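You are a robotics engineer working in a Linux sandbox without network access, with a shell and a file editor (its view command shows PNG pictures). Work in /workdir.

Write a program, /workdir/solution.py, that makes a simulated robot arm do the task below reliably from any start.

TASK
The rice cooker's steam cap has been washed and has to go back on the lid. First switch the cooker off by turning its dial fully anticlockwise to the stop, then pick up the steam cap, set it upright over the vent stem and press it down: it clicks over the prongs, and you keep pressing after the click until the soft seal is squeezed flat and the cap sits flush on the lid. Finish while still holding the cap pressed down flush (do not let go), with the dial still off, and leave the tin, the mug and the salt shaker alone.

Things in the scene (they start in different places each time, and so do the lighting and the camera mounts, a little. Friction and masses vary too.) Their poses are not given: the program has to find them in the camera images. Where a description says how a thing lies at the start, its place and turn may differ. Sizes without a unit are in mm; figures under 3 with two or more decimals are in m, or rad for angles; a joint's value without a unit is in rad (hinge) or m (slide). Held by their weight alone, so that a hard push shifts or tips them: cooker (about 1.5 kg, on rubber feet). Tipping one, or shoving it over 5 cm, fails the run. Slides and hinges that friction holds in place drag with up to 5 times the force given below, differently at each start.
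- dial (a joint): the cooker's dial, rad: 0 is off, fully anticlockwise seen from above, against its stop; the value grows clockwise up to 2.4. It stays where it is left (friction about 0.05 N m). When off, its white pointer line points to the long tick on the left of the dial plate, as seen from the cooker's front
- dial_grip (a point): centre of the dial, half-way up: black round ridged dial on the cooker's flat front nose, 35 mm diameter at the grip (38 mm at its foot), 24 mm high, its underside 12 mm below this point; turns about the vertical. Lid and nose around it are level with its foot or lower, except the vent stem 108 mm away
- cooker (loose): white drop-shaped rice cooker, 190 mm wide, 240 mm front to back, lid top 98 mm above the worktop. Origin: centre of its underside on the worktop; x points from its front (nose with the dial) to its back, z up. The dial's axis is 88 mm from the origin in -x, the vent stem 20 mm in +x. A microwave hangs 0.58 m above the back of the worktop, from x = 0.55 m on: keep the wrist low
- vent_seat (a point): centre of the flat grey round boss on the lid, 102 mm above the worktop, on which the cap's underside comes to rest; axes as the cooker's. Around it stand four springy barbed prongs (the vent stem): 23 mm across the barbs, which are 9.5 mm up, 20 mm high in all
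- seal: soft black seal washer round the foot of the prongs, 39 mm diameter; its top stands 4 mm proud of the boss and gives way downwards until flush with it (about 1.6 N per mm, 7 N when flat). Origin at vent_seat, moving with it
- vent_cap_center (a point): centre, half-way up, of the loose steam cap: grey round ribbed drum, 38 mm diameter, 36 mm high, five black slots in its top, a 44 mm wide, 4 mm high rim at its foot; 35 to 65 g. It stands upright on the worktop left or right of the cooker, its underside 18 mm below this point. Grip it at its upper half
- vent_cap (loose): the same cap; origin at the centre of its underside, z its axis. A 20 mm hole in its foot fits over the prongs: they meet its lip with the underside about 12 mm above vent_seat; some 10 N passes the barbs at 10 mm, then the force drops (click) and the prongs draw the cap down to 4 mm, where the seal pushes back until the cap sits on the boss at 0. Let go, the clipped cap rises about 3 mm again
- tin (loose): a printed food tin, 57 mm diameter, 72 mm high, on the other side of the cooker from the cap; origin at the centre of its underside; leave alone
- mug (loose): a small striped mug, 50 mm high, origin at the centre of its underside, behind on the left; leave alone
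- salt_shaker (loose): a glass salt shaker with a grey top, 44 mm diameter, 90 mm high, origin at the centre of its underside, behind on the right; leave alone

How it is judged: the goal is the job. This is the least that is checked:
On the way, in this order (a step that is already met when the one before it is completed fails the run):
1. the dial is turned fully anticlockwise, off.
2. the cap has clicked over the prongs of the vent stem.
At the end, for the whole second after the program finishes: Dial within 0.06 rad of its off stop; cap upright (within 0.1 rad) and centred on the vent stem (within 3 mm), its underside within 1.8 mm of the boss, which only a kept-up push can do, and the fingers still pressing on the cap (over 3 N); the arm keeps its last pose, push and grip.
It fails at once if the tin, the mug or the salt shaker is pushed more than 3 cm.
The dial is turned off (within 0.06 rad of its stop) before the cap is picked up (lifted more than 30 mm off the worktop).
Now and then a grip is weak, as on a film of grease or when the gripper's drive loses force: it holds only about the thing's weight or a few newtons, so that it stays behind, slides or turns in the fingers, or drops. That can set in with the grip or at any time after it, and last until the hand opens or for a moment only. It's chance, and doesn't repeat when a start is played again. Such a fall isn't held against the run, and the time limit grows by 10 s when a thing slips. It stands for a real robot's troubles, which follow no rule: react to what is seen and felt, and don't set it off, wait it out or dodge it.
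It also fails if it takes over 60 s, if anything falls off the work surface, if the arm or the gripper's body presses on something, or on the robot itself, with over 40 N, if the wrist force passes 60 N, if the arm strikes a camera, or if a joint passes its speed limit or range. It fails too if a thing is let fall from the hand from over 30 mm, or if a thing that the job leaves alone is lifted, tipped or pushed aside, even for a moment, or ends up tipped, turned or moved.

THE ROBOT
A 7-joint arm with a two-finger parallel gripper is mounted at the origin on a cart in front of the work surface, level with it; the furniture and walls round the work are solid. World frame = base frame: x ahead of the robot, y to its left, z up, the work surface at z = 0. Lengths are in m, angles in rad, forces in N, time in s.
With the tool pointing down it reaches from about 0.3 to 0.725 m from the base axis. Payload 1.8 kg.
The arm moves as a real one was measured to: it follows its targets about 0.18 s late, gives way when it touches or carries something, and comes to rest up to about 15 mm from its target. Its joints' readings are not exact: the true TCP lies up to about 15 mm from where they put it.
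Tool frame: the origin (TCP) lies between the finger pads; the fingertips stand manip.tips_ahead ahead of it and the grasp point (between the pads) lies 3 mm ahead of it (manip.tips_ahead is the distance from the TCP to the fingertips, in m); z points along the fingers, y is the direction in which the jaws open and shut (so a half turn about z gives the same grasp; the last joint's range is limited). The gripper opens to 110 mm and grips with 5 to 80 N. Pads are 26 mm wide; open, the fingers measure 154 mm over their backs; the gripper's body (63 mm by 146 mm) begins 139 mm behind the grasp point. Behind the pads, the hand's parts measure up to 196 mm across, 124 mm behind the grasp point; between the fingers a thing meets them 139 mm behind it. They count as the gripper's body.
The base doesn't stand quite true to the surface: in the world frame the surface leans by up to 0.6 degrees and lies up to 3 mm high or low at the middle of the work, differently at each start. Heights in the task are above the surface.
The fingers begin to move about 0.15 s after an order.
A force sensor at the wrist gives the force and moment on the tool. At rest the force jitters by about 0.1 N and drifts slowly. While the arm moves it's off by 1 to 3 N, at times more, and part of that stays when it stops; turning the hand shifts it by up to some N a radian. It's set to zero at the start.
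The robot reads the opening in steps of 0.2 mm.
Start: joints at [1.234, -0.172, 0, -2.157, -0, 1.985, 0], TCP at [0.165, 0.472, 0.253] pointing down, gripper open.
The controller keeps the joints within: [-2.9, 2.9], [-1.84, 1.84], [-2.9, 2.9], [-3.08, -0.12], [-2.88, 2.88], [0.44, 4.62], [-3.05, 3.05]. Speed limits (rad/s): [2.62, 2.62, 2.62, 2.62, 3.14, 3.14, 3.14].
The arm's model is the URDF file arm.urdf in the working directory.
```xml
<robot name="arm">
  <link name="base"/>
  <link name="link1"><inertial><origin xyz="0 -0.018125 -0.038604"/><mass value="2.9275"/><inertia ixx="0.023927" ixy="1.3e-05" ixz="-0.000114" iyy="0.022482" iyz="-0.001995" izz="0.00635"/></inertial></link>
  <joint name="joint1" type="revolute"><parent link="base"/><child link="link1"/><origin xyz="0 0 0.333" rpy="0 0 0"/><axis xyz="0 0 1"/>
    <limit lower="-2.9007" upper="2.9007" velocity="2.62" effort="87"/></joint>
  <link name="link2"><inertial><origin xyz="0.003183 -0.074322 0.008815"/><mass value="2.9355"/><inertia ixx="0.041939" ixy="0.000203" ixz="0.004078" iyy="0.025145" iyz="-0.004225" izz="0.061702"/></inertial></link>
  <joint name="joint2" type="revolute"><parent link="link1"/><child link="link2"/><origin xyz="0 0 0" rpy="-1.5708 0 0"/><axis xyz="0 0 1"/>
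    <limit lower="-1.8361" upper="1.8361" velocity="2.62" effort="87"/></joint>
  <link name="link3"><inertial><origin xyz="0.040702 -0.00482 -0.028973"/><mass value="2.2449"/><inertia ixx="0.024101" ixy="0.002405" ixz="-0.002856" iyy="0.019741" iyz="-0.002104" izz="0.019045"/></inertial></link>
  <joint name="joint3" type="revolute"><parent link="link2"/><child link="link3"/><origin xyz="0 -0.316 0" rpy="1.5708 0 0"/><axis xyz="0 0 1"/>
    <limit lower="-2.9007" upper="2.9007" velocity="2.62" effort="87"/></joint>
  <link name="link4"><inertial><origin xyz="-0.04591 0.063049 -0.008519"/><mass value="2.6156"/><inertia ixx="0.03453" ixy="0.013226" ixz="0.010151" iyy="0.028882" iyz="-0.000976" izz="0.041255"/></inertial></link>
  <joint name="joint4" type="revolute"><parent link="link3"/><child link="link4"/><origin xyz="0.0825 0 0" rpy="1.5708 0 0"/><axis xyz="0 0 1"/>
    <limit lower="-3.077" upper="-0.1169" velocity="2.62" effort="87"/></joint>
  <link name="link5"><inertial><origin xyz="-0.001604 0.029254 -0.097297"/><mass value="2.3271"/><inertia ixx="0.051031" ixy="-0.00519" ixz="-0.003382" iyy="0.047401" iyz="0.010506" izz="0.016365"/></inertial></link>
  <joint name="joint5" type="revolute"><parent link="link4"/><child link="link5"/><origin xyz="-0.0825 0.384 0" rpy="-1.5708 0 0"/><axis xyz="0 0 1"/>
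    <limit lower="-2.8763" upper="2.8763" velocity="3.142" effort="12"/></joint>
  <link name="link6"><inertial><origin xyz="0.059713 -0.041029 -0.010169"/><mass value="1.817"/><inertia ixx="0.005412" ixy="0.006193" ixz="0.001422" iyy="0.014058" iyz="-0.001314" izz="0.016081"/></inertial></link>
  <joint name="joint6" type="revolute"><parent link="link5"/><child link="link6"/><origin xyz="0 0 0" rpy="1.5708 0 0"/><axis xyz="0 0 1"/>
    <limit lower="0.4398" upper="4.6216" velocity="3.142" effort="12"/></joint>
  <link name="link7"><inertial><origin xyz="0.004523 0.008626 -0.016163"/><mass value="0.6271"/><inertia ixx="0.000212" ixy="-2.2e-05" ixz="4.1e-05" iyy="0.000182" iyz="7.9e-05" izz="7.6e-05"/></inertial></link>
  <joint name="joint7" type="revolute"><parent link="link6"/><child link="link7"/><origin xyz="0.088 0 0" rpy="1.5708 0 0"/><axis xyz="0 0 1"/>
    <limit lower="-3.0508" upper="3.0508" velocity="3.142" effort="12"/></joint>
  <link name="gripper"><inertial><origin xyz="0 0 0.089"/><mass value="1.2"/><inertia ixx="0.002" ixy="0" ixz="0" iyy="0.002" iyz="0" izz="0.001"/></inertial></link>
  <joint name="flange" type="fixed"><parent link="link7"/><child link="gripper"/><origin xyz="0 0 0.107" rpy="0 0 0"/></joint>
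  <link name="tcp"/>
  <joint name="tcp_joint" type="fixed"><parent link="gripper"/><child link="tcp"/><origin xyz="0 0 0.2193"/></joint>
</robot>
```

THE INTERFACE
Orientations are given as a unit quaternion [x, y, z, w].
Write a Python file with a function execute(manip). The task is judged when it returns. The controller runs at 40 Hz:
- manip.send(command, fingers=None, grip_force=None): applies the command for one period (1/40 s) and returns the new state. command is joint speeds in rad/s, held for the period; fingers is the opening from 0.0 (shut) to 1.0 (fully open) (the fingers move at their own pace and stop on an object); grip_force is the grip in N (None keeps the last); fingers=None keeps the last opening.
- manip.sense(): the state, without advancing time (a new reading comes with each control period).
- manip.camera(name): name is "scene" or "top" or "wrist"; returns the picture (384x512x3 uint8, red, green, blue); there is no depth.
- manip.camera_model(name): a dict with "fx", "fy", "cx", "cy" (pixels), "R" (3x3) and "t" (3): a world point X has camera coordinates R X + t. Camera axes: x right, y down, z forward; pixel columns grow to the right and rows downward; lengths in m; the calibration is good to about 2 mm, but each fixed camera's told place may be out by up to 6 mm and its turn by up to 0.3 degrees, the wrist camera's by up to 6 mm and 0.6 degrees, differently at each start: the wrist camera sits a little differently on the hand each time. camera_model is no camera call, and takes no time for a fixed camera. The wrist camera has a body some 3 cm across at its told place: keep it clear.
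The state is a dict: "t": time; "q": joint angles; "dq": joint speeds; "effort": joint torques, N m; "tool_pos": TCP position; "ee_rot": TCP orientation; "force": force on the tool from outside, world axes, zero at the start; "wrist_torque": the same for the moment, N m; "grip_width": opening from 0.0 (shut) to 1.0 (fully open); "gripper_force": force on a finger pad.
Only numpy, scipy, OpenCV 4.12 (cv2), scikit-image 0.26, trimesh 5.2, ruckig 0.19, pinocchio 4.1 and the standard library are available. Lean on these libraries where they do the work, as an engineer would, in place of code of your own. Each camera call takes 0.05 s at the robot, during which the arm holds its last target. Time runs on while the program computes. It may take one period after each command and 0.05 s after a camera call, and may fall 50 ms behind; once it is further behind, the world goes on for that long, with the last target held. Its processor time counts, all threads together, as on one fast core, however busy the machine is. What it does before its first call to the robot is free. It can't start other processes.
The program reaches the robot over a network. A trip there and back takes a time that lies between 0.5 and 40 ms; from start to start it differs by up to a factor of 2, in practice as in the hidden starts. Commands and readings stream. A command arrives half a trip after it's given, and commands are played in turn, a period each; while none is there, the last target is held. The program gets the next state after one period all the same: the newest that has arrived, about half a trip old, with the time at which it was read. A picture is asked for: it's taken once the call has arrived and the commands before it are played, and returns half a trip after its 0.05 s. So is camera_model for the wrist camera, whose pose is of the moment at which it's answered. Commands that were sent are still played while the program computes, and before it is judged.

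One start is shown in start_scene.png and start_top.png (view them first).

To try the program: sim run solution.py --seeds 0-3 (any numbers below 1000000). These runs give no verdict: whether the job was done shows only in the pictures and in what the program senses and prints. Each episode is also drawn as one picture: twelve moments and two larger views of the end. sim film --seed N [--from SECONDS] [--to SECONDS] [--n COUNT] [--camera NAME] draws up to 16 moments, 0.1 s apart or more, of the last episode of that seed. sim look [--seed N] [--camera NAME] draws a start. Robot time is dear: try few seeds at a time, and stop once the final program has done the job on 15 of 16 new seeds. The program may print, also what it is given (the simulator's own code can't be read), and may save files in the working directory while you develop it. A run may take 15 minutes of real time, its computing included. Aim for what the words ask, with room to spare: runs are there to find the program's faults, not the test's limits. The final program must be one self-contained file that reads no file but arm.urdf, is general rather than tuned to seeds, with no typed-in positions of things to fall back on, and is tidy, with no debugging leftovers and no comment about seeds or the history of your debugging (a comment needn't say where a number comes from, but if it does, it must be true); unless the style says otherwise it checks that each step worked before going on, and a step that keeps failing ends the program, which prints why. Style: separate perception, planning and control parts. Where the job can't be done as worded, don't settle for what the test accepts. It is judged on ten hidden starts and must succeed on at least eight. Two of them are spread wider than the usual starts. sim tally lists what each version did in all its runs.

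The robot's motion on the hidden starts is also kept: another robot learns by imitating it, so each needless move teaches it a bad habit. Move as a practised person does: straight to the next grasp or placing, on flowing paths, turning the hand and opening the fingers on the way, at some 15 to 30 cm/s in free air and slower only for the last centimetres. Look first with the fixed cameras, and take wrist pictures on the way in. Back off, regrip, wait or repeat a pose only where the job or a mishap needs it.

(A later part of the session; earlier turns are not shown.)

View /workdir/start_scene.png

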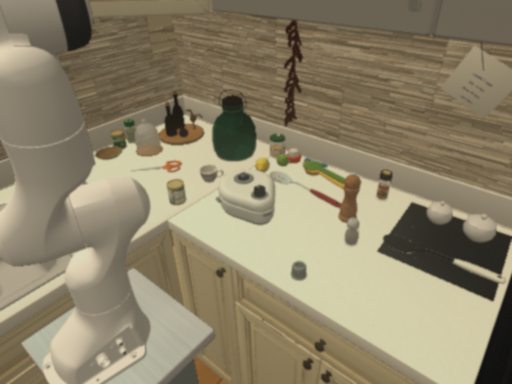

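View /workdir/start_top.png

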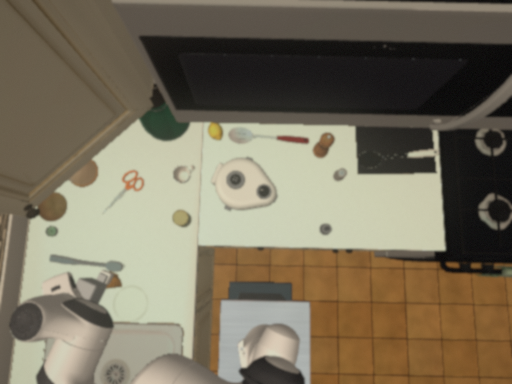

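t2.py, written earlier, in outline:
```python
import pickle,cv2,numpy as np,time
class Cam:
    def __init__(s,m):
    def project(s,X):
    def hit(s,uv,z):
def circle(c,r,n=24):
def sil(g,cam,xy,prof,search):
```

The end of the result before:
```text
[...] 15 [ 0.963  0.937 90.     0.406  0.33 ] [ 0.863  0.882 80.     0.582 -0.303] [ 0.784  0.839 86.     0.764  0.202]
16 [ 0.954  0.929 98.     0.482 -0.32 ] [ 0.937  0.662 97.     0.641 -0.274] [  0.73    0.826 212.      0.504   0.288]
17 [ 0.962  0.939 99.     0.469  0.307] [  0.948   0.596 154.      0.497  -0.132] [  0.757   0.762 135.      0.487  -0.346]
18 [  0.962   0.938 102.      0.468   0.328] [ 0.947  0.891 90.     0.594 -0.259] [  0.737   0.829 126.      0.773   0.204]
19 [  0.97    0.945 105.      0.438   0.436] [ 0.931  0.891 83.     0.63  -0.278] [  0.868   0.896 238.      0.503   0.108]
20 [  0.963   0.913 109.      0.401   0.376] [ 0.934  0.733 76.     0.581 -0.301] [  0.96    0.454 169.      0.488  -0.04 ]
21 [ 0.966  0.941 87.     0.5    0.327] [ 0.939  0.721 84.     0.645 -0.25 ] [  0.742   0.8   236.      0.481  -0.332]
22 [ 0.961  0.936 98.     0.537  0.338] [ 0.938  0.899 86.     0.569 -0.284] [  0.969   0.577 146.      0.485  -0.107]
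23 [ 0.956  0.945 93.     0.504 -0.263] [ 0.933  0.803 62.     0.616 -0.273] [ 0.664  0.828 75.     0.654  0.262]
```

```bash
cd /workdir; cat > t3.py <<'E'
from t2 import *
for s in range(24):
    d=pickle.load(open(f'data/s{s}.pkl','rb'));top=Cam(d['top_m']);sc=Cam(d['scene_m'])
    gt=d['top'].astype(np.float32).mean(2);gs=d['scene'].astype(np.float32).mean(2)
    out=[]
    for c,A in blobs(d['top']):
        P=top.hit(c,.018);Q=top.hit(c,.045)
        if not(.25<np.hypot(*P[:2])<.8) or A>125:continue
        cap=[(.021,0),(.018,.036)];salt=[(.02,0),(.02,.04),(.013,.085)]
        o=(sil(gt,top,P[:2],cap,2),sil(gs,sc,P[:2],cap,5),sil(gt,top,Q[:2],salt,2),sil(gs,sc,Q[:2],salt,5),*P[:2])
        if o[0]>.8: out.append(o)
    out.sort(key=lambda o:-o[0]);print(s,*np.array(out[:3]))
E
python t3.py
cat > ex1.py <<'E'
import numpy as np, pickle, cv2, pinocchio as pin
from scipy.spatial.transform import Rotation as Ro
model=pin.buildModelFromUrdf('arm.urdf');data=model.createData();F=model.getFrameId('tcp')
def fk(q):
    pin.framesForwardKinematics(model,data,q);return data.oMf[F].translation.copy(),data.oMf[F].rotation.copy()
def down(y): return Ro.from_euler('z',y).as_matrix()@np.diag([1.,-1,-1])
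def ik(q,p,R):
    q=q.copy()
    for i in range(3):
        pp,RR=fk(q);J=pin.computeFrameJacobian(model,data,q,F,pin.LOCAL_WORLD_ALIGNED)
        e=np.r_[p-pp,pin.log3(R@RR.T)];Jp=np.linalg.pinv(J);n=np.zeros(7);n[2]=-q[2]*.3
        q+=Jp@e+(np.eye(7)-Jp@J)@n
    return q
def execute(m):
    s=m.sense();S=dict(q=s['q'].copy(),p=s['tool_pos'].copy(),y=1.234);log=[];pics=[]
    def step(q,**k):
        s=m.send((q-S['q'])*40,**k);S['q']=q;log.append((s,q));return s
    def go(p,y,T,hold=.6,**k):
        p0,y0=S['p'],S['y'];n=int(T*40);p=np.array(p)
        for i in range(1,n+1):
            u=i/n;u=u**3*(10-15*u+6*u*u);step(ik(S['q'],p0+(p-p0)*u,down(y0+(y-y0)*u)),**k)
        S['p'],S['y']=p,y
        for i in range(int(hold*40)):step(S['q'])
    def pic():
        im=m.camera('wrist');pics.append((im,m.camera_model('wrist'),m.sense()))
    pic()
    D=np.array([.473,-.048]);V=np.array([.53,.042]);C=np.array([.584,-.169])
    go([*D,.25],0,2.5,fingers=.65);pic()
    go([*D,.19],-.8,1.2);pic()
    go([*D,.16],-.8,.8);pic()
    go([*D,.16],.8,1.5);pic()
    go([*V,.18],0,1.2);pic()
    for d in [(1,0,0),(1,0,0),(1,0,0),(0,1,0),(0,1,0),(0,1,0),(0,0,1),(0,0,1),(0,0,1)]:
        go(S['p']+np.array(d)*.002,0,.1,.4)
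    pic()
    go([*C,.18],0,1.2);pic()
    go([*C,.09],0,1.);pic()
    go([*C,.07],0,.5,fingers=.34);pic()
    pickle.dump((log,pics),open('/workdir/data/ex1.pkl','wb'))
E
sim run ex1.py --seeds 0
python - <<'E'
import pickle,cv2,numpy as np
log,pics=pickle.load(open('data/ex1.pkl','rb'))
L=[p[0] for p in pics[1:]]
cv2.imwrite('w.png',np.vstack([np.hstack(L[i:i+3]) for i in range(0,9,3)])[...,::-1])
E
python -c "import matplotlib; print(matplotlib.__version__)"
```

View /workdir/w.png

```text
0 [ 0.957  0.945  0.917  0.69   0.584 -0.169] [ 0.923  0.876  0.839  0.72   0.604 -0.292]
1 [ 0.955  0.943  0.881  0.542  0.469 -0.4  ] [ 0.94   0.861  0.917  0.575  0.617 -0.273]
2 [ 0.96   0.943  0.908  0.543  0.547 -0.311] [ 0.941  0.742  0.924  0.557  0.656 -0.283]
3 [ 0.951  0.938  0.918  0.691  0.47  -0.287] [ 0.939  0.757  0.906  0.528  0.633 -0.251]
4 [ 0.967  0.946  0.946  0.707  0.483 -0.199] [ 0.935  0.839  0.916  0.562  0.624 -0.274]
5 [0.961 0.493 0.921 0.47  0.36  0.394] [ 0.928  0.842  0.902  0.637  0.637 -0.283]
6 [0.962 0.9   0.916 0.61  0.402 0.402] [ 0.937  0.858  0.93   0.842  0.565 -0.261]
7 [ 0.963  0.938  0.936  0.694  0.474 -0.221] [ 0.854  0.883  0.789  0.779  0.599 -0.294]
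8 [0.959 0.918 0.934 0.653 0.476 0.323] [ 0.932  0.722  0.912  0.504  0.635 -0.251]
9 [0.948 0.928 0.917 0.646 0.531 0.347] [ 0.93   0.76   0.9    0.602  0.66  -0.276]
10 [ 0.968  0.958  0.944  0.622  0.4   -0.251] [ 0.914  0.888  0.798  0.705  0.612 -0.288]
11 [0.955 0.518 0.908 0.434 0.359 0.403] [ 0.925  0.853  0.918  0.703  0.578 -0.268]
12 [ 0.959  0.939  0.932  0.694  0.525 -0.195] [ 0.935  0.81   0.906  0.656  0.66  -0.279]
13 [ 0.965  0.95   0.95   0.702  0.523 -0.164] [ 0.936  0.855  0.925  0.551  0.63  -0.275]
14 [0.956 0.769 0.913 0.56  0.384 0.405] [ 0.934  0.886  0.911  0.561  0.607 -0.243]
15 [0.963 0.937 0.933 0.667 0.406 0.33 ] [ 0.863  0.882  0.747  0.843  0.582 -0.303]
16 [ 0.954  0.929  0.899  0.683  0.482 -0.32 ] [ 0.937  0.662  0.914  0.448  0.641 -0.274]
17 [0.962 0.939 0.941 0.673 0.469 0.307]
18 [0.962 0.938 0.925 0.665 0.468 0.328] [ 0.947  0.891  0.922  0.703  0.594 -0.259]
19 [0.97  0.945 0.914 0.663 0.438 0.436] [ 0.931  0.891  0.889  0.612  0.63  -0.278]
20 [0.963 0.913 0.934 0.632 0.401 0.376] [ 0.934  0.733  0.885  0.714  0.581 -0.301]
21 [0.966 0.941 0.946 0.674 0.5   0.327] [ 0.939  0.721  0.908  0.437  0.645 -0.25 ]
22 [0.961 0.936 0.928 0.672 0.537 0.338] [ 0.938  0.899  0.929  0.852  0.569 -0.284]
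23 [ 0.956  0.945  0.911  0.694  0.504 -0.263] [ 0.933  0.803  0.902  0.55   0.616 -0.273]
seed 0: ran (21.51 s)
  peaks (forces smoothed over 0.04 s; joint_speed as a share of its limit): {'wrist_N': 1.94, 'joint_speed': 0.56}
seed 0 drawn, picture: /workdir/pics/film_27_0.png
1 run
Traceback (most recent call last):
  File "<string>", line 1, in <module>
    import matplotlib; print(matplotlib.__version__)
    ^^^^^^^^^^^^^^^^^
ModuleNotFoundError: No module named 'matplotlib'
```

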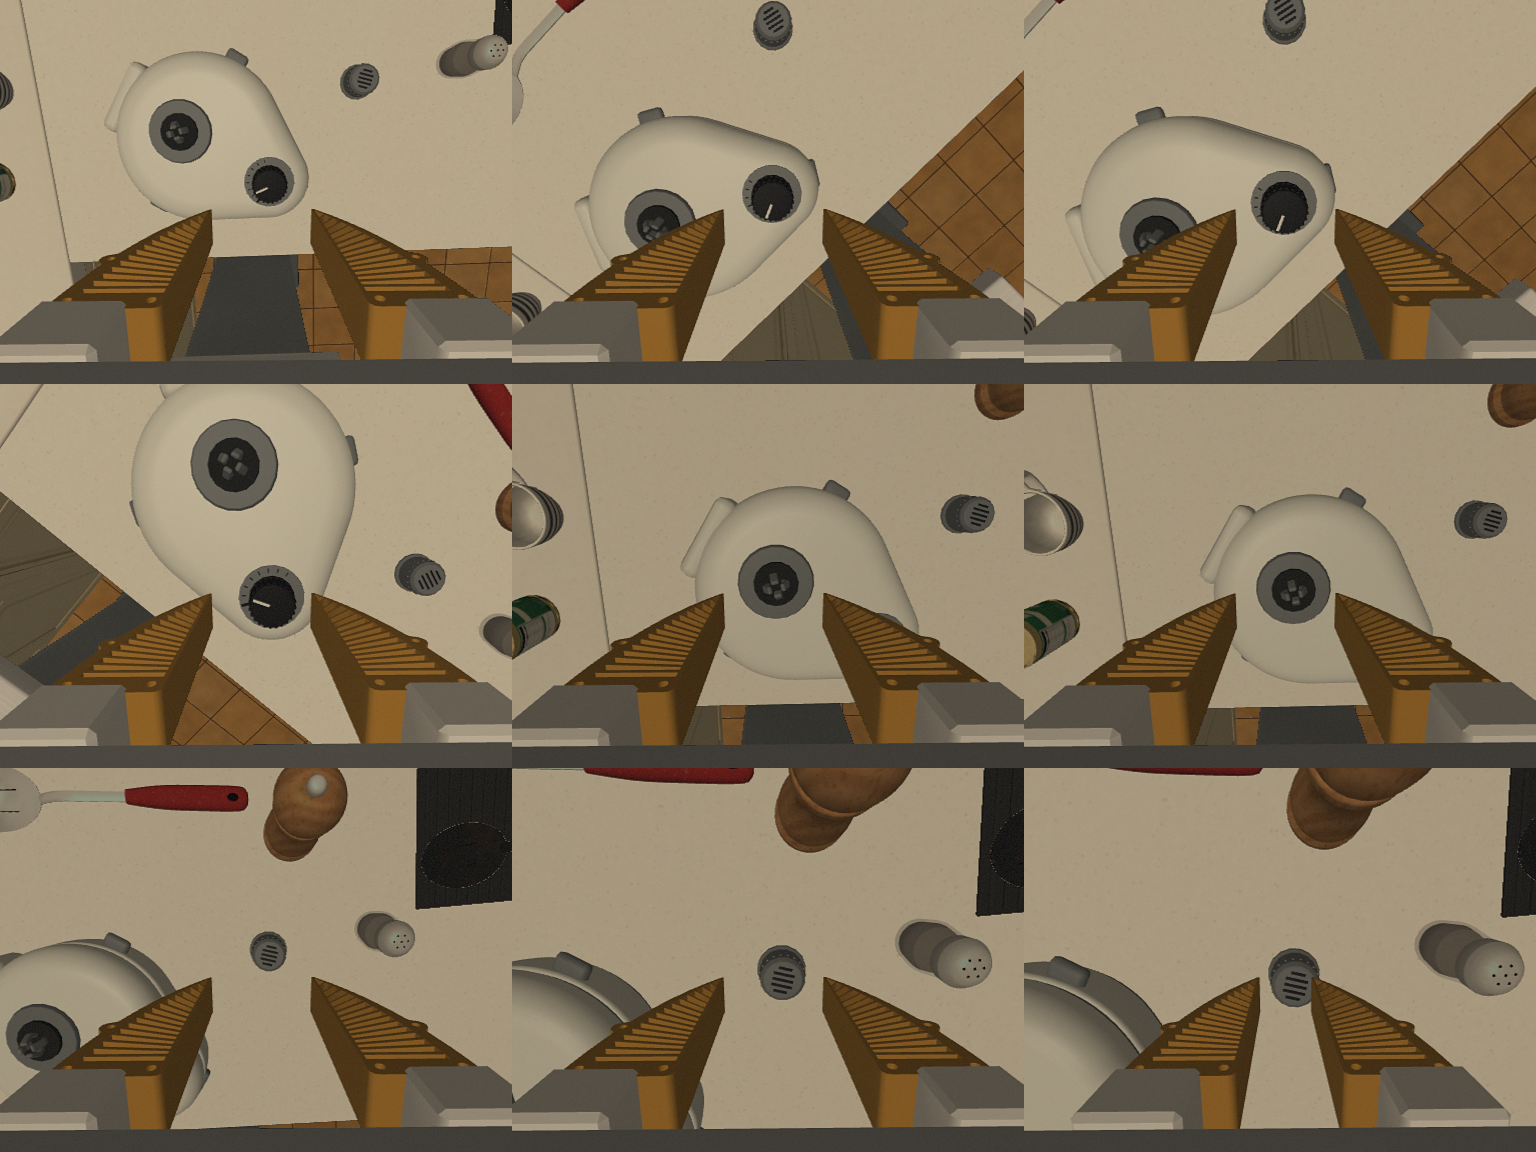

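```bash
cd /workdir; python - <<'E'
import pickle,cv2,numpy as np
from ex1 import *
np.set_printoptions(precision=2,suppress=True,linewidth=200)
log,pics=pickle.load(open('data/ex1.pkl','rb'))
def crop(i,x,y,h=60): return cv2.resize(pics[i][0][y-h:y+h,x-h:x+h],None,fx=5,fy=5,interpolation=cv2.INTER_CUBIC)
L=[crop(4,234,80),crop(4,265,210),crop(3,260,203),crop(5,264,198),crop(8,270,204),crop(9,265,215)]
cv2.imwrite('w.png',np.vstack([np.hstack(L[i:i+3]) for i in range(0,6,3)])[...,::-1])
for s,q in log[::6]:
    p,R=fk(q);Rm=Ro.from_quat(s['ee_rot']).as_matrix()
    print('%.2f'%s['t'],p*1e3,(s['tool_pos']-p)*1e3,pin.log3(Rm@R.T)*57.3,(s['q']-q)*1e3,s['force'],'%.2f'%s['wrist_torque'][2])
np.set_printoptions(precision=4)
for im,m,s in pics:
    R=np.array(m['R']);c=-R.T@m['t'];Rm=Ro.from_quat(s['ee_rot']).as_matrix()
    print(s['t'],Rm.T@(c-s['tool_pos']),pin.log3(Rm.T@R.T),(fk(s['q'])[0]-s['tool_pos']),s['grip_width'])
E
```

View /workdir/w.png

```text
0.12 [165.42 472.3  254.09] [-0.  0. -0.] [ 0.1  -0.04 -0.  ] [ 0.03 -1.75 -0.03 -2.31  0.02  2.45  0.07] [0.12 0.01 0.13] -0.00
0.27 [166.36 470.7  254.08] [-0.95  1.6   0.01] [ 0.1  -0.04  0.21] [ 2.26  1.85  0.55  1.57  0.13  2.17 -0.96] [ 0.   -0.07  0.06] 0.01
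0.42 [170.92 462.99 254.02] [-5.21  9.21  0.07] [ 0.1  -0.03  1.22] [14.1  19.08  1.86 20.01  0.54  0.96 -5.66] [-0.51  0.06  0.1 ] -0.00
0.57 [180.96 446.02 253.88] [-11.4   24.69   0.12] [ 0.1  -0.01  3.05] [ 36.43  55.92   2.72  58.42   1.38  -0.8  -14.82] [-0.69  0.81 -0.36] 0.01
0.72 [197.25 418.45 253.67] [-17.26  43.42  -0.92] [-0.05  0.1   5.28] [ 65.03 102.94   2.73 102.69   2.97  -1.25 -25.93] [-1.09  0.9  -0.07] -0.01
0.87 [219.72 380.44 253.37] [-22.71  60.1   -1.47] [-0.22  0.3   7.33] [ 99.46 140.02   1.45 133.56   5.66   0.65 -29.92] [-0.73  0.74 -0.59] 0.00
1.02 [247.54 333.38 253.  ] [-27.55  73.25  -0.33] [-0.26  0.58  9.05] [139.15 157.37  -0.75 145.14   9.7    2.93 -24.54] [ 0.32  1.17 -0.22] -0.01
1.17 [279.36 279.56 252.57] [-31.4   82.25   1.49] [-0.07  0.89 10.26] [180.91 149.6   -4.37 134.46  14.63   4.22  -9.47] [ 0.28  0.74 -0.48] 0.01
1.32 [313.44 221.91 252.12] [-34.    86.64   2.83] [ 0.26  1.04 10.42] [218.56 114.53 -10.01 102.63  16.15   1.72  19.74] [-0.85  0.47 -0.49] 0.00
1.47 [347.85 163.7  251.66] [-34.94  86.14   3.35] [0.5  0.8  9.73] [242.54  57.6  -17.4   55.9    9.58  -4.64  52.8 ] [ 0.65 -0.   -0.27] -0.00
1.62 [380.63 108.25 251.23] [-35.36  81.07   3.29] [0.68 0.55 9.02] [241.97  -5.03 -24.8    5.81   3.01 -14.12  61.56] [0.53 0.29 0.56] -0.01
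1.77 [409.96  58.64 250.84] [-37.47  70.73   3.24] [0.78 0.37 8.02] [217.72 -64.64 -31.65 -43.48  -1.98 -23.25  51.24] [ 1.04  0.42 -0.36] -0.01
1.92 [434.33  17.41 250.51] [-39.26  57.07   2.01] [ 0.83 -0.21  6.61] [ 180.76 -112.54  -39.09  -91.63   -6.63  -14.81   34.01] [ 1.58 -1.46  0.22] -0.02
2.07 [452.73 -13.72 250.27] [-35.86  42.66   1.63] [ 0.58 -0.58  4.91] [ 139.5  -122.77  -41.6  -107.97   -9.92   -3.85   20.44] [ 1.14 -2.15 -0.31] -0.00
2.22 [464.81 -34.15 250.11] [-28.46  28.46   0.94] [ 0.19 -0.57  3.14] [  99.49 -102.92  -37.56  -96.37  -11.94    3.61   14.87] [ 0.46 -2.1   0.23] -0.02
2.37 [471.05 -44.7  250.03] [-19.9   15.06  -0.55] [-0.11 -0.32  1.6 ] [ 65.38 -70.1  -32.48 -70.77 -13.12   6.45  12.08] [ 0.98 -1.6  -0.35] -0.02
2.52 [472.92 -47.87 250.  ] [-12.34   4.29  -1.84] [-0.28 -0.07  0.41] [ 39.48 -39.43 -27.76 -44.19 -13.77   6.51  11.36] [ 1.19 -1.83 -0.25] -0.00
2.67 [473. -48. 250.] [-7.58 -0.92 -2.27] [-0.39  0.01 -0.15] [ 24.81 -21.82 -22.55 -27.79 -13.93   6.51  11.44] [ 1.27 -1.35 -0.11] -0.02
2.82 [473. -48. 250.] [-5.99 -1.16 -1.89] [-0.46 -0.03 -0.14] [ 20.82 -17.88 -18.34 -23.1  -13.93   6.51  11.44] [ 1.22 -1.09 -0.17] -0.01
2.97 [473. -48. 250.] [-5.57 -0.47 -1.49] [-0.49 -0.07 -0.05] [ 20.44 -17.88 -16.25 -22.27 -13.93   6.51  11.44] [ 1.07 -0.84  0.25] -0.02
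3.12 [473. -48. 250.] [-5.53 -0.35 -1.45] [-0.5  -0.08 -0.03] [ 20.26 -17.88 -15.76 -22.19 -13.93   6.51  11.44] [ 1.17 -1.07 -0.11] -0.01
3.37 [473.   -48.   249.87] [-5.55 -0.52 -1.32] [-0.5  -0.08  0.05] [ 20.23 -17.97 -16.08 -21.93 -14.02   6.16   9.73] [ 1.   -1.13  0.08] -0.02
3.52 [473.   -48.   247.07] [-5.56 -0.61  1.47] [-0.5  -0.07  2.17] [ 21.54 -19.85 -17.45 -16.55 -14.41  -1.1  -27.19] [ 0.98 -0.86 -0.09] -0.01
3.67 [473.  -48.  239.2] [-5.72 -1.49  8.96] [-0.51  0.    7.36] [  21.68  -24.69  -19.33   -1.69  -14.99  -21.62 -119.19] [ 0.93 -1.03  0.01] -0.01
3.82 [473.   -48.   226.96] [-5.12 -2.61 18.29] [-0.49  0.19 12.39] [  20.29  -27.56  -20.05   20.52  -15.39  -49.64 -208.9 ] [ 1.37 -1.12  0.39] -0.02
3.97 [473.   -48.   213.04] [-2.33 -3.23 24.28] [-0.49  0.28 15.33] [  18.38  -24.7   -18.86   39.61  -15.42  -66.98 -260.56] [ 0.94 -1.31  0.31] -0.01
4.12 [473.  -48.  200.8] [-0.89 -3.28 22.68] [-0.47  0.42 15.05] [  16.41  -19.13  -16.91   42.03  -15.11  -66.37 -255.53] [ 1.43 -2.14  0.26] -0.02
4.27 [473.   -48.   192.93] [-0.8  -3.13 15.95] [-0.45  0.58 11.67] [  14.37  -11.03  -14.84   33.48  -14.63  -52.93 -196.5 ] [ 1.14 -2.17 -0.11] -0.02
4.42 [473.   -48.   190.13] [-1.09 -3.02  8.16] [-0.45  0.68  6.73] [  12.42   -2.31  -12.95   22.17  -14.2   -34.94 -110.28] [ 0.38 -1.5  -0.43] -0.01
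4.57 [473. -48. 190.] [-1.32 -2.96  3.58] [-0.47  0.69  3.08] [ 11.83   2.45 -12.38  14.92 -14.07 -23.39 -46.57] [ 0.99 -1.84 -0.45] -0.02
4.72 [473. -48. 190.] [-1.2  -2.96  3.15] [-0.48  0.64  1.77] [ 11.83   2.64 -12.38  13.77 -14.07 -21.31 -23.73] [ 0.69 -1.89  0.01] -0.03
4.87 [473. -48. 190.] [-1.07 -2.97  3.19] [-0.48  0.62  1.37] [ 11.83   2.64 -12.38  13.77 -14.07 -20.91 -16.7 ] [ 0.65 -1.98  0.03] -0.03
5.02 [473. -48. 190.] [-1.05 -2.97  3.19] [-0.48  0.61  1.25] [ 11.83   2.63 -12.38  13.77 -14.07 -20.86 -14.53] [ 0.62 -1.97  0.03] -0.02
5.28 [473.   -48.   189.79] [-1.05 -2.97  3.4 ] [-0.49  0.61  1.2 ] [ 11.62   2.39 -12.18  14.09 -14.02 -21.42 -13.73] [ 0.64 -1.98  0.03] -0.02
5.42 [473.   -48.   185.82] [-1.01 -2.98  7.37] [-0.49  0.61  1.19] [ 11.56  -2.3  -12.11  19.95 -14.01 -31.86 -13.65] [ 0.68 -1.99  0.04] -0.01
5.58 [473.   -48.   176.75] [-0.85 -2.98 15.32] [-0.5   0.51  1.19] [ 11.55 -13.32 -12.11  29.72 -14.01 -50.91 -13.58] [ 0.72 -1.91  0.36] -0.02
5.72 [473.   -48.   166.77] [-0.97 -2.9  19.42] [-0.5   0.41  1.2 ] [ 11.55 -21.6  -12.11  32.06 -14.01 -59.76 -13.49] [ 1.14 -2.3   0.86] -0.01
5.88 [473.   -48.   160.89] [-1.25 -2.79 15.05] [-0.49  0.45  1.21] [ 11.55 -17.32 -12.11  24.95 -14.01 -49.13 -13.39] [ 0.97 -2.22  0.32] -0.01
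6.03 [473. -48. 160.] [-1.51 -2.7   6.68] [-0.48  0.59  1.22] [ 11.55  -5.08 -12.11  15.5  -14.01 -29.89 -13.28] [ 0.78 -1.64 -0.15] -0.01
6.17 [473. -48. 160.] [-1.45 -2.69  2.93] [-0.47  0.67  1.22] [ 11.55   1.41 -12.11  12.4  -14.01 -21.69 -13.19] [ 0.72 -1.84 -0.28] -0.02
6.33 [473. -48. 160.] [-1.18 -2.72  2.87] [-0.47  0.63  1.21] [ 11.55   1.7  -12.11  12.37 -14.01 -20.7  -13.13] [ 0.79 -2.    0.22] -0.01
6.47 [473. -48. 160.] [-1.1  -2.72  2.89] [-0.47  0.61  1.21] [ 11.55   1.7  -12.11  12.38 -14.01 -20.45 -13.11] [ 0.76 -1.58  0.14] -0.02
6.72 [473. -48. 160.] [-1.09 -2.72  2.89] [-0.47  0.61  1.21] [ 11.54   1.7  -12.1   12.38 -14.   -20.41 -13.02] [ 0.99 -1.88  0.07] -0.02
6.88 [473. -48. 160.] [-1.09 -2.72  2.89] [-0.48  0.61 -0.  ] [ 10.86   1.7  -11.43  12.38 -13.88 -20.41   7.98] [ 0.78 -1.95 -0.05] -0.02
7.03 [473. -48. 160.] [-1.07 -2.58  2.89] [-0.51  0.58 -5.31] [  9.1    1.7   -9.38  12.37 -13.55 -20.4  100.69] [ 0.87 -2.04 -0.12] -0.03
7.17 [473. -48. 160.] [-0.96 -1.65  2.89] [ -0.57   0.55 -12.83] [  7.07   1.7   -5.26  12.38 -13.17 -20.39 233.64] [ 0.57 -1.46  0.17] -0.03
7.33 [473. -48. 160.] [-0.88 -1.29  2.91] [ -0.61   0.51 -19.48] [  5.46   1.7   -2.86  12.38 -12.86 -20.24 350.4 ] [ 1.32 -1.58  0.07] -0.01
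7.47 [473. -48. 160.] [-0.78 -1.3   2.94] [ -0.63   0.47 -23.82] [  4.73   1.7   -2.13  12.38 -12.73 -19.92 425.94] [ 0.89 -1.1   0.07] -0.01
7.62 [473. -48. 160.] [-0.65 -1.31  2.97] [ -0.63   0.44 -25.29] [  5.06   1.7   -2.46  12.38 -12.79 -19.54 451.7 ] [ 0.76 -1.   -0.59] -0.01
7.78 [473. -48. 160.] [-0.55 -1.32  3.  ] [ -0.62   0.43 -23.68] [  6.37   1.7   -3.75  12.37 -13.04 -19.23 423.72] [ 0.85 -0.54  0.07] -0.01
7.92 [473. -48. 160.] [-0.49 -1.33  3.01] [ -0.59   0.45 -17.56] [  8.31   1.7   -5.67  12.38 -13.4  -19.06 317.25] [0.71 0.27 0.6 ] 0.00
8.07 [473. -48. 160.] [-0.49 -1.32  3.01] [ -0.56   0.48 -10.17] [ 10.28   1.7   -7.6   12.37 -13.77 -19.04 188.52] [ 0.79  0.29 -0.05] 0.00
8.22 [473. -48. 160.] [-0.49 -1.32  3.01] [-0.54  0.51 -4.52] [ 11.32   1.7   -8.62  12.38 -13.96 -19.04  90.06] [ 0.4  -0.13  0.38] 0.00
8.38 [473. -48. 160.] [-0.49 -1.32  3.01] [-0.53  0.52 -2.19] [ 11.32   1.7   -8.62  12.38 -13.97 -19.04  49.41] [ 0.47 -0.4  -0.03] 0.01
8.53 [473. -48. 160.] [-0.49 -1.32  3.01] [-0.52  0.52 -1.47] [ 11.32   1.7   -8.62  12.37 -13.96 -19.04  36.82] [ 0.34 -0.12  0.14] -0.00
8.68 [473. -48. 160.] [-0.49 -1.32  3.01] [-0.52  0.52 -1.24] [ 11.32   1.7   -8.62  12.37 -13.97 -19.04  32.95] [ 0.42 -0.25  0.05] -0.01
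8.93 [473.   -47.99 160.  ] [-0.49 -1.33  3.01] [-0.52  0.52 -1.16] [ 11.4    1.69  -8.72  12.36 -13.99 -19.04  31.39] [ 0.44 -0.22  0.29] -0.02
9.07 [474.4  -45.78 160.49] [-1.89 -3.54  2.51] [-0.52  0.53 -0.02] [  8.52  -1.05 -10.71   7.96 -14.36 -17.38   7.03] [ 0.5  -0.17  0.2 ] -0.01
9.22 [480.22 -36.6  162.53] [ -7.6 -12.5   0.5] [-0.5   0.54  4.66] [ -7.41 -12.83 -14.34 -10.8  -15.04 -10.13 -93.82] [ 0.33 -0.52  0.04] 0.01
9.38 [490.69 -20.08 166.21] [-17.13 -25.78  -2.98] [-0.54  0.46 10.5 ] [ -37.13  -35.42  -12.47  -46.32  -15.28    4.6  -223.58] [ 0.45 -1.03 -0.11] 0.00
9.53 [503.72   0.51 170.78] [-24.87 -34.06  -5.04] [-0.62  0.13 14.49] [ -57.83  -62.18   -7.07  -84.24  -14.32   21.9  -309.23] [ 0.08 -0.81 -0.41] -0.00
9.68 [516.22  20.25 175.17] [-24.33 -33.7   -4.27] [-0.76 -0.63 15.5 ] [ -60.72  -76.35    0.13 -102.85  -13.46   39.28 -323.1 ] [ 1.15 -1.24  0.85] 0.00
9.82 [525.28  34.55 178.34] [-19.42 -26.2   -2.86] [-0.76 -1.06 13.17] [ -48.77  -71.88    5.35  -97.12  -13.12   44.74 -265.52] [ 1.48 -0.22  0.08] -0.02
9.97 [529.45  41.14 179.81] [-12.6  -15.23  -1.42] [-0.66 -1.09  8.53] [ -30.08  -53.4     8.21  -72.33  -13.     38.18 -163.23] [0.29 0.11 0.01] -0.02
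10.12 [530.  42. 180.] [-6.26 -6.   -0.53] [-0.6 -1.   4.1] [-14.6  -32.83   9.63 -45.12 -12.98  29.31 -69.05] [ 1.56  0.13 -0.2 ] -0.01
10.28 [530.  42. 180.] [-3.52 -3.37 -0.65] [-0.58 -0.88  2.11] [-10.03 -22.3    9.63 -32.31 -12.98  24.63 -29.92] [ 1.04 -1.05  0.11] -0.02
10.43 [530.  42. 180.] [-3.08 -3.38 -0.76] [-0.58 -0.8   1.48] [-10.03 -19.82   9.55 -29.31 -12.97  22.8  -18.9 ] [ 1.22 -1.1   0.13] -0.02
10.57 [530.  42. 180.] [-3.11 -3.39 -0.62] [-0.58 -0.79  1.28] [-10.03 -19.81   9.55 -28.82 -12.98  22.01 -15.49] [ 0.81 -1.04  0.21] -0.01
10.82 [530.21  42.   180.  ] [-3.32 -3.39 -0.57] [-0.58 -0.78  1.21] [-10.13 -20.4    9.68 -29.41 -12.97  21.93 -14.16] [ 0.95 -1.09  0.12] -0.01
10.97 [532.  42. 180.] [-4.97 -3.38 -0.49] [-0.58 -0.79  1.2 ] [-10.05 -25.34   9.86 -35.22 -12.97  22.93 -13.77] [ 0.89 -1.19  0.13] -0.01
11.12 [532.  42. 180.] [-3.99 -3.3  -0.15] [-0.57 -0.82  1.2 ] [-10.05 -23.37   9.86 -32.08 -12.97  22.34 -13.77] [ 0.95 -1.11  0.07] -0.00
11.28 [532.  42. 180.] [-3.49 -3.26 -0.19] [-0.57 -0.82  1.2 ] [-10.05 -21.81   9.86 -30.3  -12.97  22.02 -13.77] [ 0.71 -1.03 -0.04] -0.00
11.43 [534.  42. 180.] [-5.38 -3.25 -0.31] [-0.57 -0.81  1.2 ] [ -9.8  -26.9    9.91 -36.79 -12.97  23.19 -13.48] [ 0.81 -1.09 -0.08] -0.01
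11.57 [534.  42. 180.] [-4.45 -3.18 -0.12] [-0.57 -0.82  1.2 ] [ -9.8  -24.69   9.9  -33.7  -12.97  22.63 -13.48] [ 0.87 -0.98  0.11] -0.01
11.72 [534.  42. 180.] [-3.64 -3.11 -0.17] [-0.57 -0.82  1.2 ] [ -9.8  -22.27   9.9  -30.91 -12.97  22.24 -13.48] [ 0.94 -1.    0.2 ] -0.01
11.88 [535.79  42.   180.  ] [-5.22 -3.09 -0.33] [-0.57 -0.8   1.2 ] [ -9.57 -26.35   9.93 -36.3  -12.98  23.22 -13.22] [ 0.93 -1.05 -0.04] -0.01
12.03 [536.  42. 180.] [-4.88 -3.07 -0.21] [-0.57 -0.81  1.2 ] [ -9.51 -25.61   9.87 -35.1  -12.97  22.9  -13.19] [ 0.9  -1.17 -0.14] -0.01
12.18 [536.  42. 180.] [-3.84 -3.04 -0.11] [-0.57 -0.82  1.19] [ -9.51 -22.94   9.76 -31.66 -12.97  22.35 -13.18] [ 1.09 -1.1  -0.03] -0.02
12.32 [536.    42.21 180.  ] [-3.48 -3.24 -0.27] [-0.57 -0.81  1.19] [ -9.73 -21.51   9.56 -30.32 -12.97  22.14 -13.57] [ 0.92 -0.82 -0.01] -0.00
12.47 [536.  44. 180.] [-3.42 -5.03 -0.34] [-0.57 -0.8   1.18] [-12.47 -21.52   8.97 -30.46 -12.96  22.08 -16.71] [ 0.82 -0.82  0.2 ] -0.01
12.62 [536.  44. 180.] [-3.36 -4.93 -0.27] [-0.57 -0.8   1.14] [-12.29 -21.4    8.97 -30.15 -12.97  21.9  -15.99] [ 1.02 -0.9   0.09] -0.01
12.78 [536.  44. 180.] [-3.34 -4.85 -0.23] [-0.57 -0.8   1.14] [-12.15 -21.39   8.97 -30.02 -12.97  21.8  -15.7 ] [ 0.87 -0.87  0.03] -0.01
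12.93 [536.  46. 180.] [-3.34 -6.82 -0.23] [-0.57 -0.8   1.13] [-15.69 -21.86   8.87 -30.59 -12.96  21.89 -19.29] [ 0.98 -0.97  0.03] -0.01
13.07 [536.  46. 180.] [-3.34 -5.76 -0.22] [-0.57 -0.8   1.13] [-13.72 -21.65   8.87 -30.31 -12.97  21.84 -17.28] [ 1.27 -0.85 -0.03] -0.02
13.22 [536.  46. 180.] [-3.35 -4.76 -0.23] [-0.56 -0.8   1.15] [-11.84 -21.45   8.87 -30.1  -12.97  21.83 -15.68] [ 0.93 -1.01  0.16] -0.01
13.38 [536.    47.79 180.  ] [-3.34 -6.43 -0.25] [-0.56 -0.8   1.14] [-14.65 -21.82   8.57 -30.59 -12.96  21.92 -18.73] [ 1.11 -0.98  0.06] -0.01
13.53 [536.  48. 180.] [-3.33 -6.17 -0.24] [-0.56 -0.8   1.13] [-14.43 -21.73   8.85 -30.46 -12.97  21.87 -17.95] [ 0.97 -1.03  0.18] -0.03
13.68 [536.  48. 180.] [-3.33 -5.01 -0.23] [-0.56 -0.8   1.14] [-12.27 -21.49   8.85 -30.15 -12.97  21.83 -16.06] [ 1.03 -0.89  0.07] -0.01
13.82 [536.    48.   180.21] [-3.33 -4.69 -0.45] [-0.56 -0.8   1.14] [-11.99 -21.15   9.16 -30.33 -12.97  22.33 -15.46] [ 1.08 -1.02  0.15] -0.01
13.97 [536.  48. 182.] [-3.33 -4.69 -2.1 ] [-0.56 -0.79  1.14] [-12.37 -19.14   9.54 -32.31 -12.97  26.07 -15.43] [ 0.74 -1.01  0.24] -0.02
14.12 [536.  48. 182.] [-3.04 -4.67 -1.14] [-0.57 -0.77  1.14] [-12.36 -19.14   9.54 -29.61 -12.97  23.05 -15.42] [ 0.99 -0.89  0.11] -0.01
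14.28 [536.  48. 182.] [-2.81 -4.66 -0.66] [-0.57 -0.78  1.14] [-12.36 -19.14   9.54 -28.32 -12.97  21.93 -15.42] [ 1.03 -1.    0.18] -0.01
14.43 [536.  48. 184.] [-2.83 -4.66 -2.63] [-0.57 -0.77  1.14] [-12.46 -16.95   9.64 -30.97 -12.97  26.65 -15.42] [ 0.96 -0.98 -0.05] -0.01
14.57 [536.  48. 184.] [-2.75 -4.66 -1.93] [-0.57 -0.73  1.14] [-12.46 -16.95   9.64 -28.9  -12.97  23.92 -15.42] [ 0.96 -1.05  0.23] -0.01
14.72 [536.  48. 184.] [-2.43 -4.64 -1.25] [-0.57 -0.74  1.13] [-12.46 -16.95   9.64 -27.07 -12.97  22.26 -15.42] [ 0.93 -1.05  0.06] -0.01
14.88 [536.    48.   185.79] [-2.4  -4.64 -2.93] [-0.57 -0.74  1.13] [-12.47 -15.02   9.65 -29.27 -12.97  26.36 -15.42] [ 1.   -0.99 -0.02] -0.00
15.03 [536.  48. 186.] [-2.43 -4.65 -2.76] [-0.57 -0.71  1.13] [-12.48 -14.79   9.66 -28.37 -12.97  25.07 -15.42] [ 0.83 -1.08 -0.15] -0.01
15.18 [536.  48. 186.] [-2.09 -4.62 -1.89] [-0.57 -0.71  1.13] [-12.47 -14.79   9.66 -26.   -12.97  22.71 -15.42] [ 0.88 -0.93  0.26] -0.01
15.43 [536.    47.98 186.  ] [-2.   -4.6  -1.63] [-0.57 -0.71  1.13] [-12.45 -14.8    9.67 -25.29 -12.97  21.98 -15.38] [ 0.99 -1.09  0.21] 0.00
15.57 [537.18  42.66 185.85] [-3.19  0.72 -1.49] [-0.58 -0.7   1.13] [ -4.65 -17.05  11.9  -27.65 -12.97  22.04  -5.34] [ 0.84 -1.11  0.32] -0.01
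15.72 [542.08  20.51 185.24] [-7.87 21.55 -0.76] [-0.57 -0.72  0.99] [ 31.77 -28.08  14.43 -39.29 -13.07  22.9   36.16] [ 1.15 -0.21  0.21] -0.01
15.88 [550.89 -19.33 184.14] [-14.49  49.89   1.02] [-0.57 -0.81 -0.07] [ 86.65 -52.63  10.82 -65.52 -13.49  26.31 106.08] [0.87 0.96 0.07] -0.01
16.02 [561.87 -68.97 182.77] [-19.05  67.77   2.88] [-0.61 -0.93 -0.84] [ 121.59  -83.58    3.93 -101.32  -14.19   33.78  147.92] [ 0.97 -0.05  0.3 ] -0.01
16.18 [ 572.4  -116.56  181.45] [-20.23  66.3    3.83] [-0.73 -1.01 -1.32] [ 122.7  -105.27   -6.82 -130.36  -14.6    43.56  146.68] [ 0.84 -0.69  0.44] -0.01
16.32 [ 580.03 -151.04  180.5 ] [-18.55  48.57   3.45] [-0.89 -0.98 -1.6 ] [  95.04 -103.03  -14.98 -132.59  -14.28   48.93  115.57] [ 1.66 -1.9   0.31] -0.01
16.48 [ 583.54 -166.91  180.06] [-14.4   22.93   1.78] [-1.   -0.83 -1.68] [  55.59  -75.33  -19.05 -102.09  -13.53   44.82   73.12] [ 1.06 -2.34  0.15] -0.02
16.62 [ 584. -169.  180.] [-9.42  1.7  -0.37] [-1.03 -0.63 -1.61] [ 25.04 -40.78 -21.05 -60.87 -13.07  35.31  39.25] [ 1.16 -2.36 -0.28] -0.01
16.77 [ 584. -169.  180.] [-6.11 -3.73 -1.51] [-1.01 -0.47 -1.42] [ 16.91 -23.63 -20.03 -39.83 -13.07  28.75  28.83] [ 1.   -1.59 -0.01] -0.01
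16.93 [ 584. -169.  180.] [-4.38 -0.9  -1.05] [-0.95 -0.43 -1.13] [ 16.91 -20.66 -14.86 -34.24 -13.07  25.08  28.7 ] [ 1.28 -0.98  0.03] -0.03
17.07 [ 584. -169.  180.] [-3.74  0.61 -0.41] [-0.92 -0.43 -0.98] [ 16.91 -20.66 -12.23 -32.48 -13.07  23.23  28.7 ] [ 1.06 -0.83  0.22] -0.02
17.32 [ 584.   -169.    179.99] [-3.74  0.64 -0.29] [-0.92 -0.42 -0.98] [ 17.06 -20.67 -12.34 -32.15 -13.03  22.75  28.67] [ 0.96 -1.16  0.  ] -0.02
17.48 [ 584.   -169.    176.35] [-3.75  0.65  3.33] [-0.91 -0.42 -0.98] [ 17.28 -24.13 -12.57 -27.24 -12.97  14.37  28.63] [ 1.02 -0.86  0.15] -0.01
17.62 [ 584.   -169.    162.21] [-3.96  0.7  16.63] [-0.89 -0.34 -0.98] [ 17.29 -36.99 -12.58  -9.14 -12.97 -18.02  28.64] [ 0.97 -0.92  0.33] -0.02
17.77 [ 584.   -169.    139.21] [-4.88  0.95 32.93] [-0.77  0.15 -0.97] [ 17.29 -51.45 -12.58  16.87 -12.97 -67.36  28.63] [ 0.49 -0.64  0.75] -0.01
17.93 [ 584.   -169.    114.77] [-2.46  0.3  40.3 ] [-0.72  0.35 -0.95] [ 17.29 -54.25 -12.59  34.21 -12.97 -91.13  28.64] [ 1.2  -0.48  1.3 ] -0.00
18.07 [ 584.  -169.    97.1] [-1.04 -0.02 31.7 ] [-0.67  0.53 -0.91] [ 17.29 -41.16 -12.59  30.5  -12.97 -77.55  28.63] [ 1.13 -0.43  0.13] -0.02
18.23 [ 584.   -169.     90.34] [-1.12  0.06 14.05] [-0.61  0.77 -0.87] [ 17.29 -15.6  -12.59  19.5  -12.97 -45.22  28.63] [ 0.66 -1.77 -0.93] -0.01
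18.38 [ 584. -169.   90.] [-1.13  0.1   1.38] [-0.58  0.88 -0.85] [ 17.29   4.13 -12.58  13.22 -12.97 -21.32  28.63] [ 1.08 -0.83 -0.48] -0.01
18.52 [ 584. -169.   90.] [-0.56 -0.05 -0.19] [-0.6   0.81 -0.85] [ 17.29   7.07 -12.58  12.8  -12.97 -16.66  28.64] [ 1.05 -1.18  0.55] -0.01
18.68 [ 584. -169.   90.] [-0.2  -0.15 -0.1 ] [-0.62  0.75 -0.85] [ 17.29   7.07 -12.59  12.79 -12.97 -15.53  28.63] [ 1.11 -1.03  0.41] -0.02
18.82 [ 584. -169.   90.] [-0.14 -0.17 -0.08] [-0.62  0.74 -0.85] [ 17.29   7.07 -12.59  12.8  -12.97 -15.33  28.63] [ 1.08 -1.1   0.28] -0.03
19.07 [ 584.   -169.     89.47] [-0.12 -0.17  0.46] [-0.62  0.74 -0.85] [ 17.29   6.27 -12.58  13.14 -12.97 -16.43  28.63] [ 1.08 -1.23  0.22] -0.01
19.23 [ 584.   -169.     81.86] [-0.08 -0.19  8.07] [-0.63  0.73 -0.85] [ 17.29  -5.27 -12.59  17.83 -12.97 -32.51  28.63] [ 1.04 -1.05  0.35] -0.02
19.38 [ 584.   -169.     72.07] [ 0.13 -0.23 16.72] [-0.65  0.61 -0.85] [ 17.29 -19.92 -12.58  20.42 -12.97 -47.65  28.64] [ 0.8  -1.15  0.46] -0.01
19.52 [ 584. -169.   70.] [-0.38 -0.05 11.96] [-0.66  0.56 -0.84] [ 17.29 -14.99 -12.58  13.86 -12.97 -35.33  28.63] [ 1.11 -1.24  0.22] -0.02
19.68 [ 584. -169.   70.] [-0.99  0.13  4.64] [-0.63  0.69 -0.83] [ 17.29  -3.66 -12.59  10.29 -12.97 -22.7   28.63] [ 0.82 -0.83 -0.52] -0.02
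19.82 [ 584. -169.   70.] [-0.92  0.11  2.57] [-0.62  0.72 -0.82] [ 17.29   0.19 -12.59  10.24 -12.97 -19.36  28.63] [ 0.89 -0.96 -0.03] -0.00
19.98 [ 584. -169.   70.] [-0.7   0.05  2.63] [-0.63  0.68 -0.82] [ 17.29   0.19 -12.59  10.24 -12.97 -18.67  28.64] [ 0.99 -1.06  0.09] -0.03
0.0917 [ 0.0704  0.0009 -0.2004] [-0.1713 -0.1709  1.5644] [-0.  0.  0.] 0.9995022624434389
3.2917 [ 0.0704  0.0009 -0.2004] [-0.1713 -0.1709  1.5644] [ 0.  0. -0.] 0.6495927601809954
5.2 [ 0.0704  0.0009 -0.2004] [-0.1713 -0.1709  1.5644] [ 0.  0. -0.] 0.6495927601809954
6.7 [ 0.0704  0.0009 -0.2004] [-0.1713 -0.1709  1.5644] [ 0.  0. -0.] 0.6495927601809954
8.9 [ 0.0704  0.0009 -0.2004] [-0.1713 -0.1709  1.5644] [ 0.  0. -0.] 0.6495927601809954
10.8 [ 0.0704  0.0009 -0.2004] [-0.1713 -0.1709  1.5644] [-0.  0. -0.] 0.6495927601809954
15.4 [ 0.0704  0.0009 -0.2004] [-0.1712 -0.1709  1.5644] [-0.  0. -0.] 0.6495927601809954
17.3 [ 0.0704  0.0009 -0.2004] [-0.1713 -0.1709  1.5644] [ 0.  0. -0.] 0.6495927601809954
19.0 [ 0.0704  0.0009 -0.2004] [-0.1713 -0.1709  1.5644] [ 0.  0. -0.] 0.6495927601809954
20.2 [ 0.0704  0.0009 -0.2004] [-0.1713 -0.1709  1.5644] [ 0.  0. -0.] 0.33986425339366516
```

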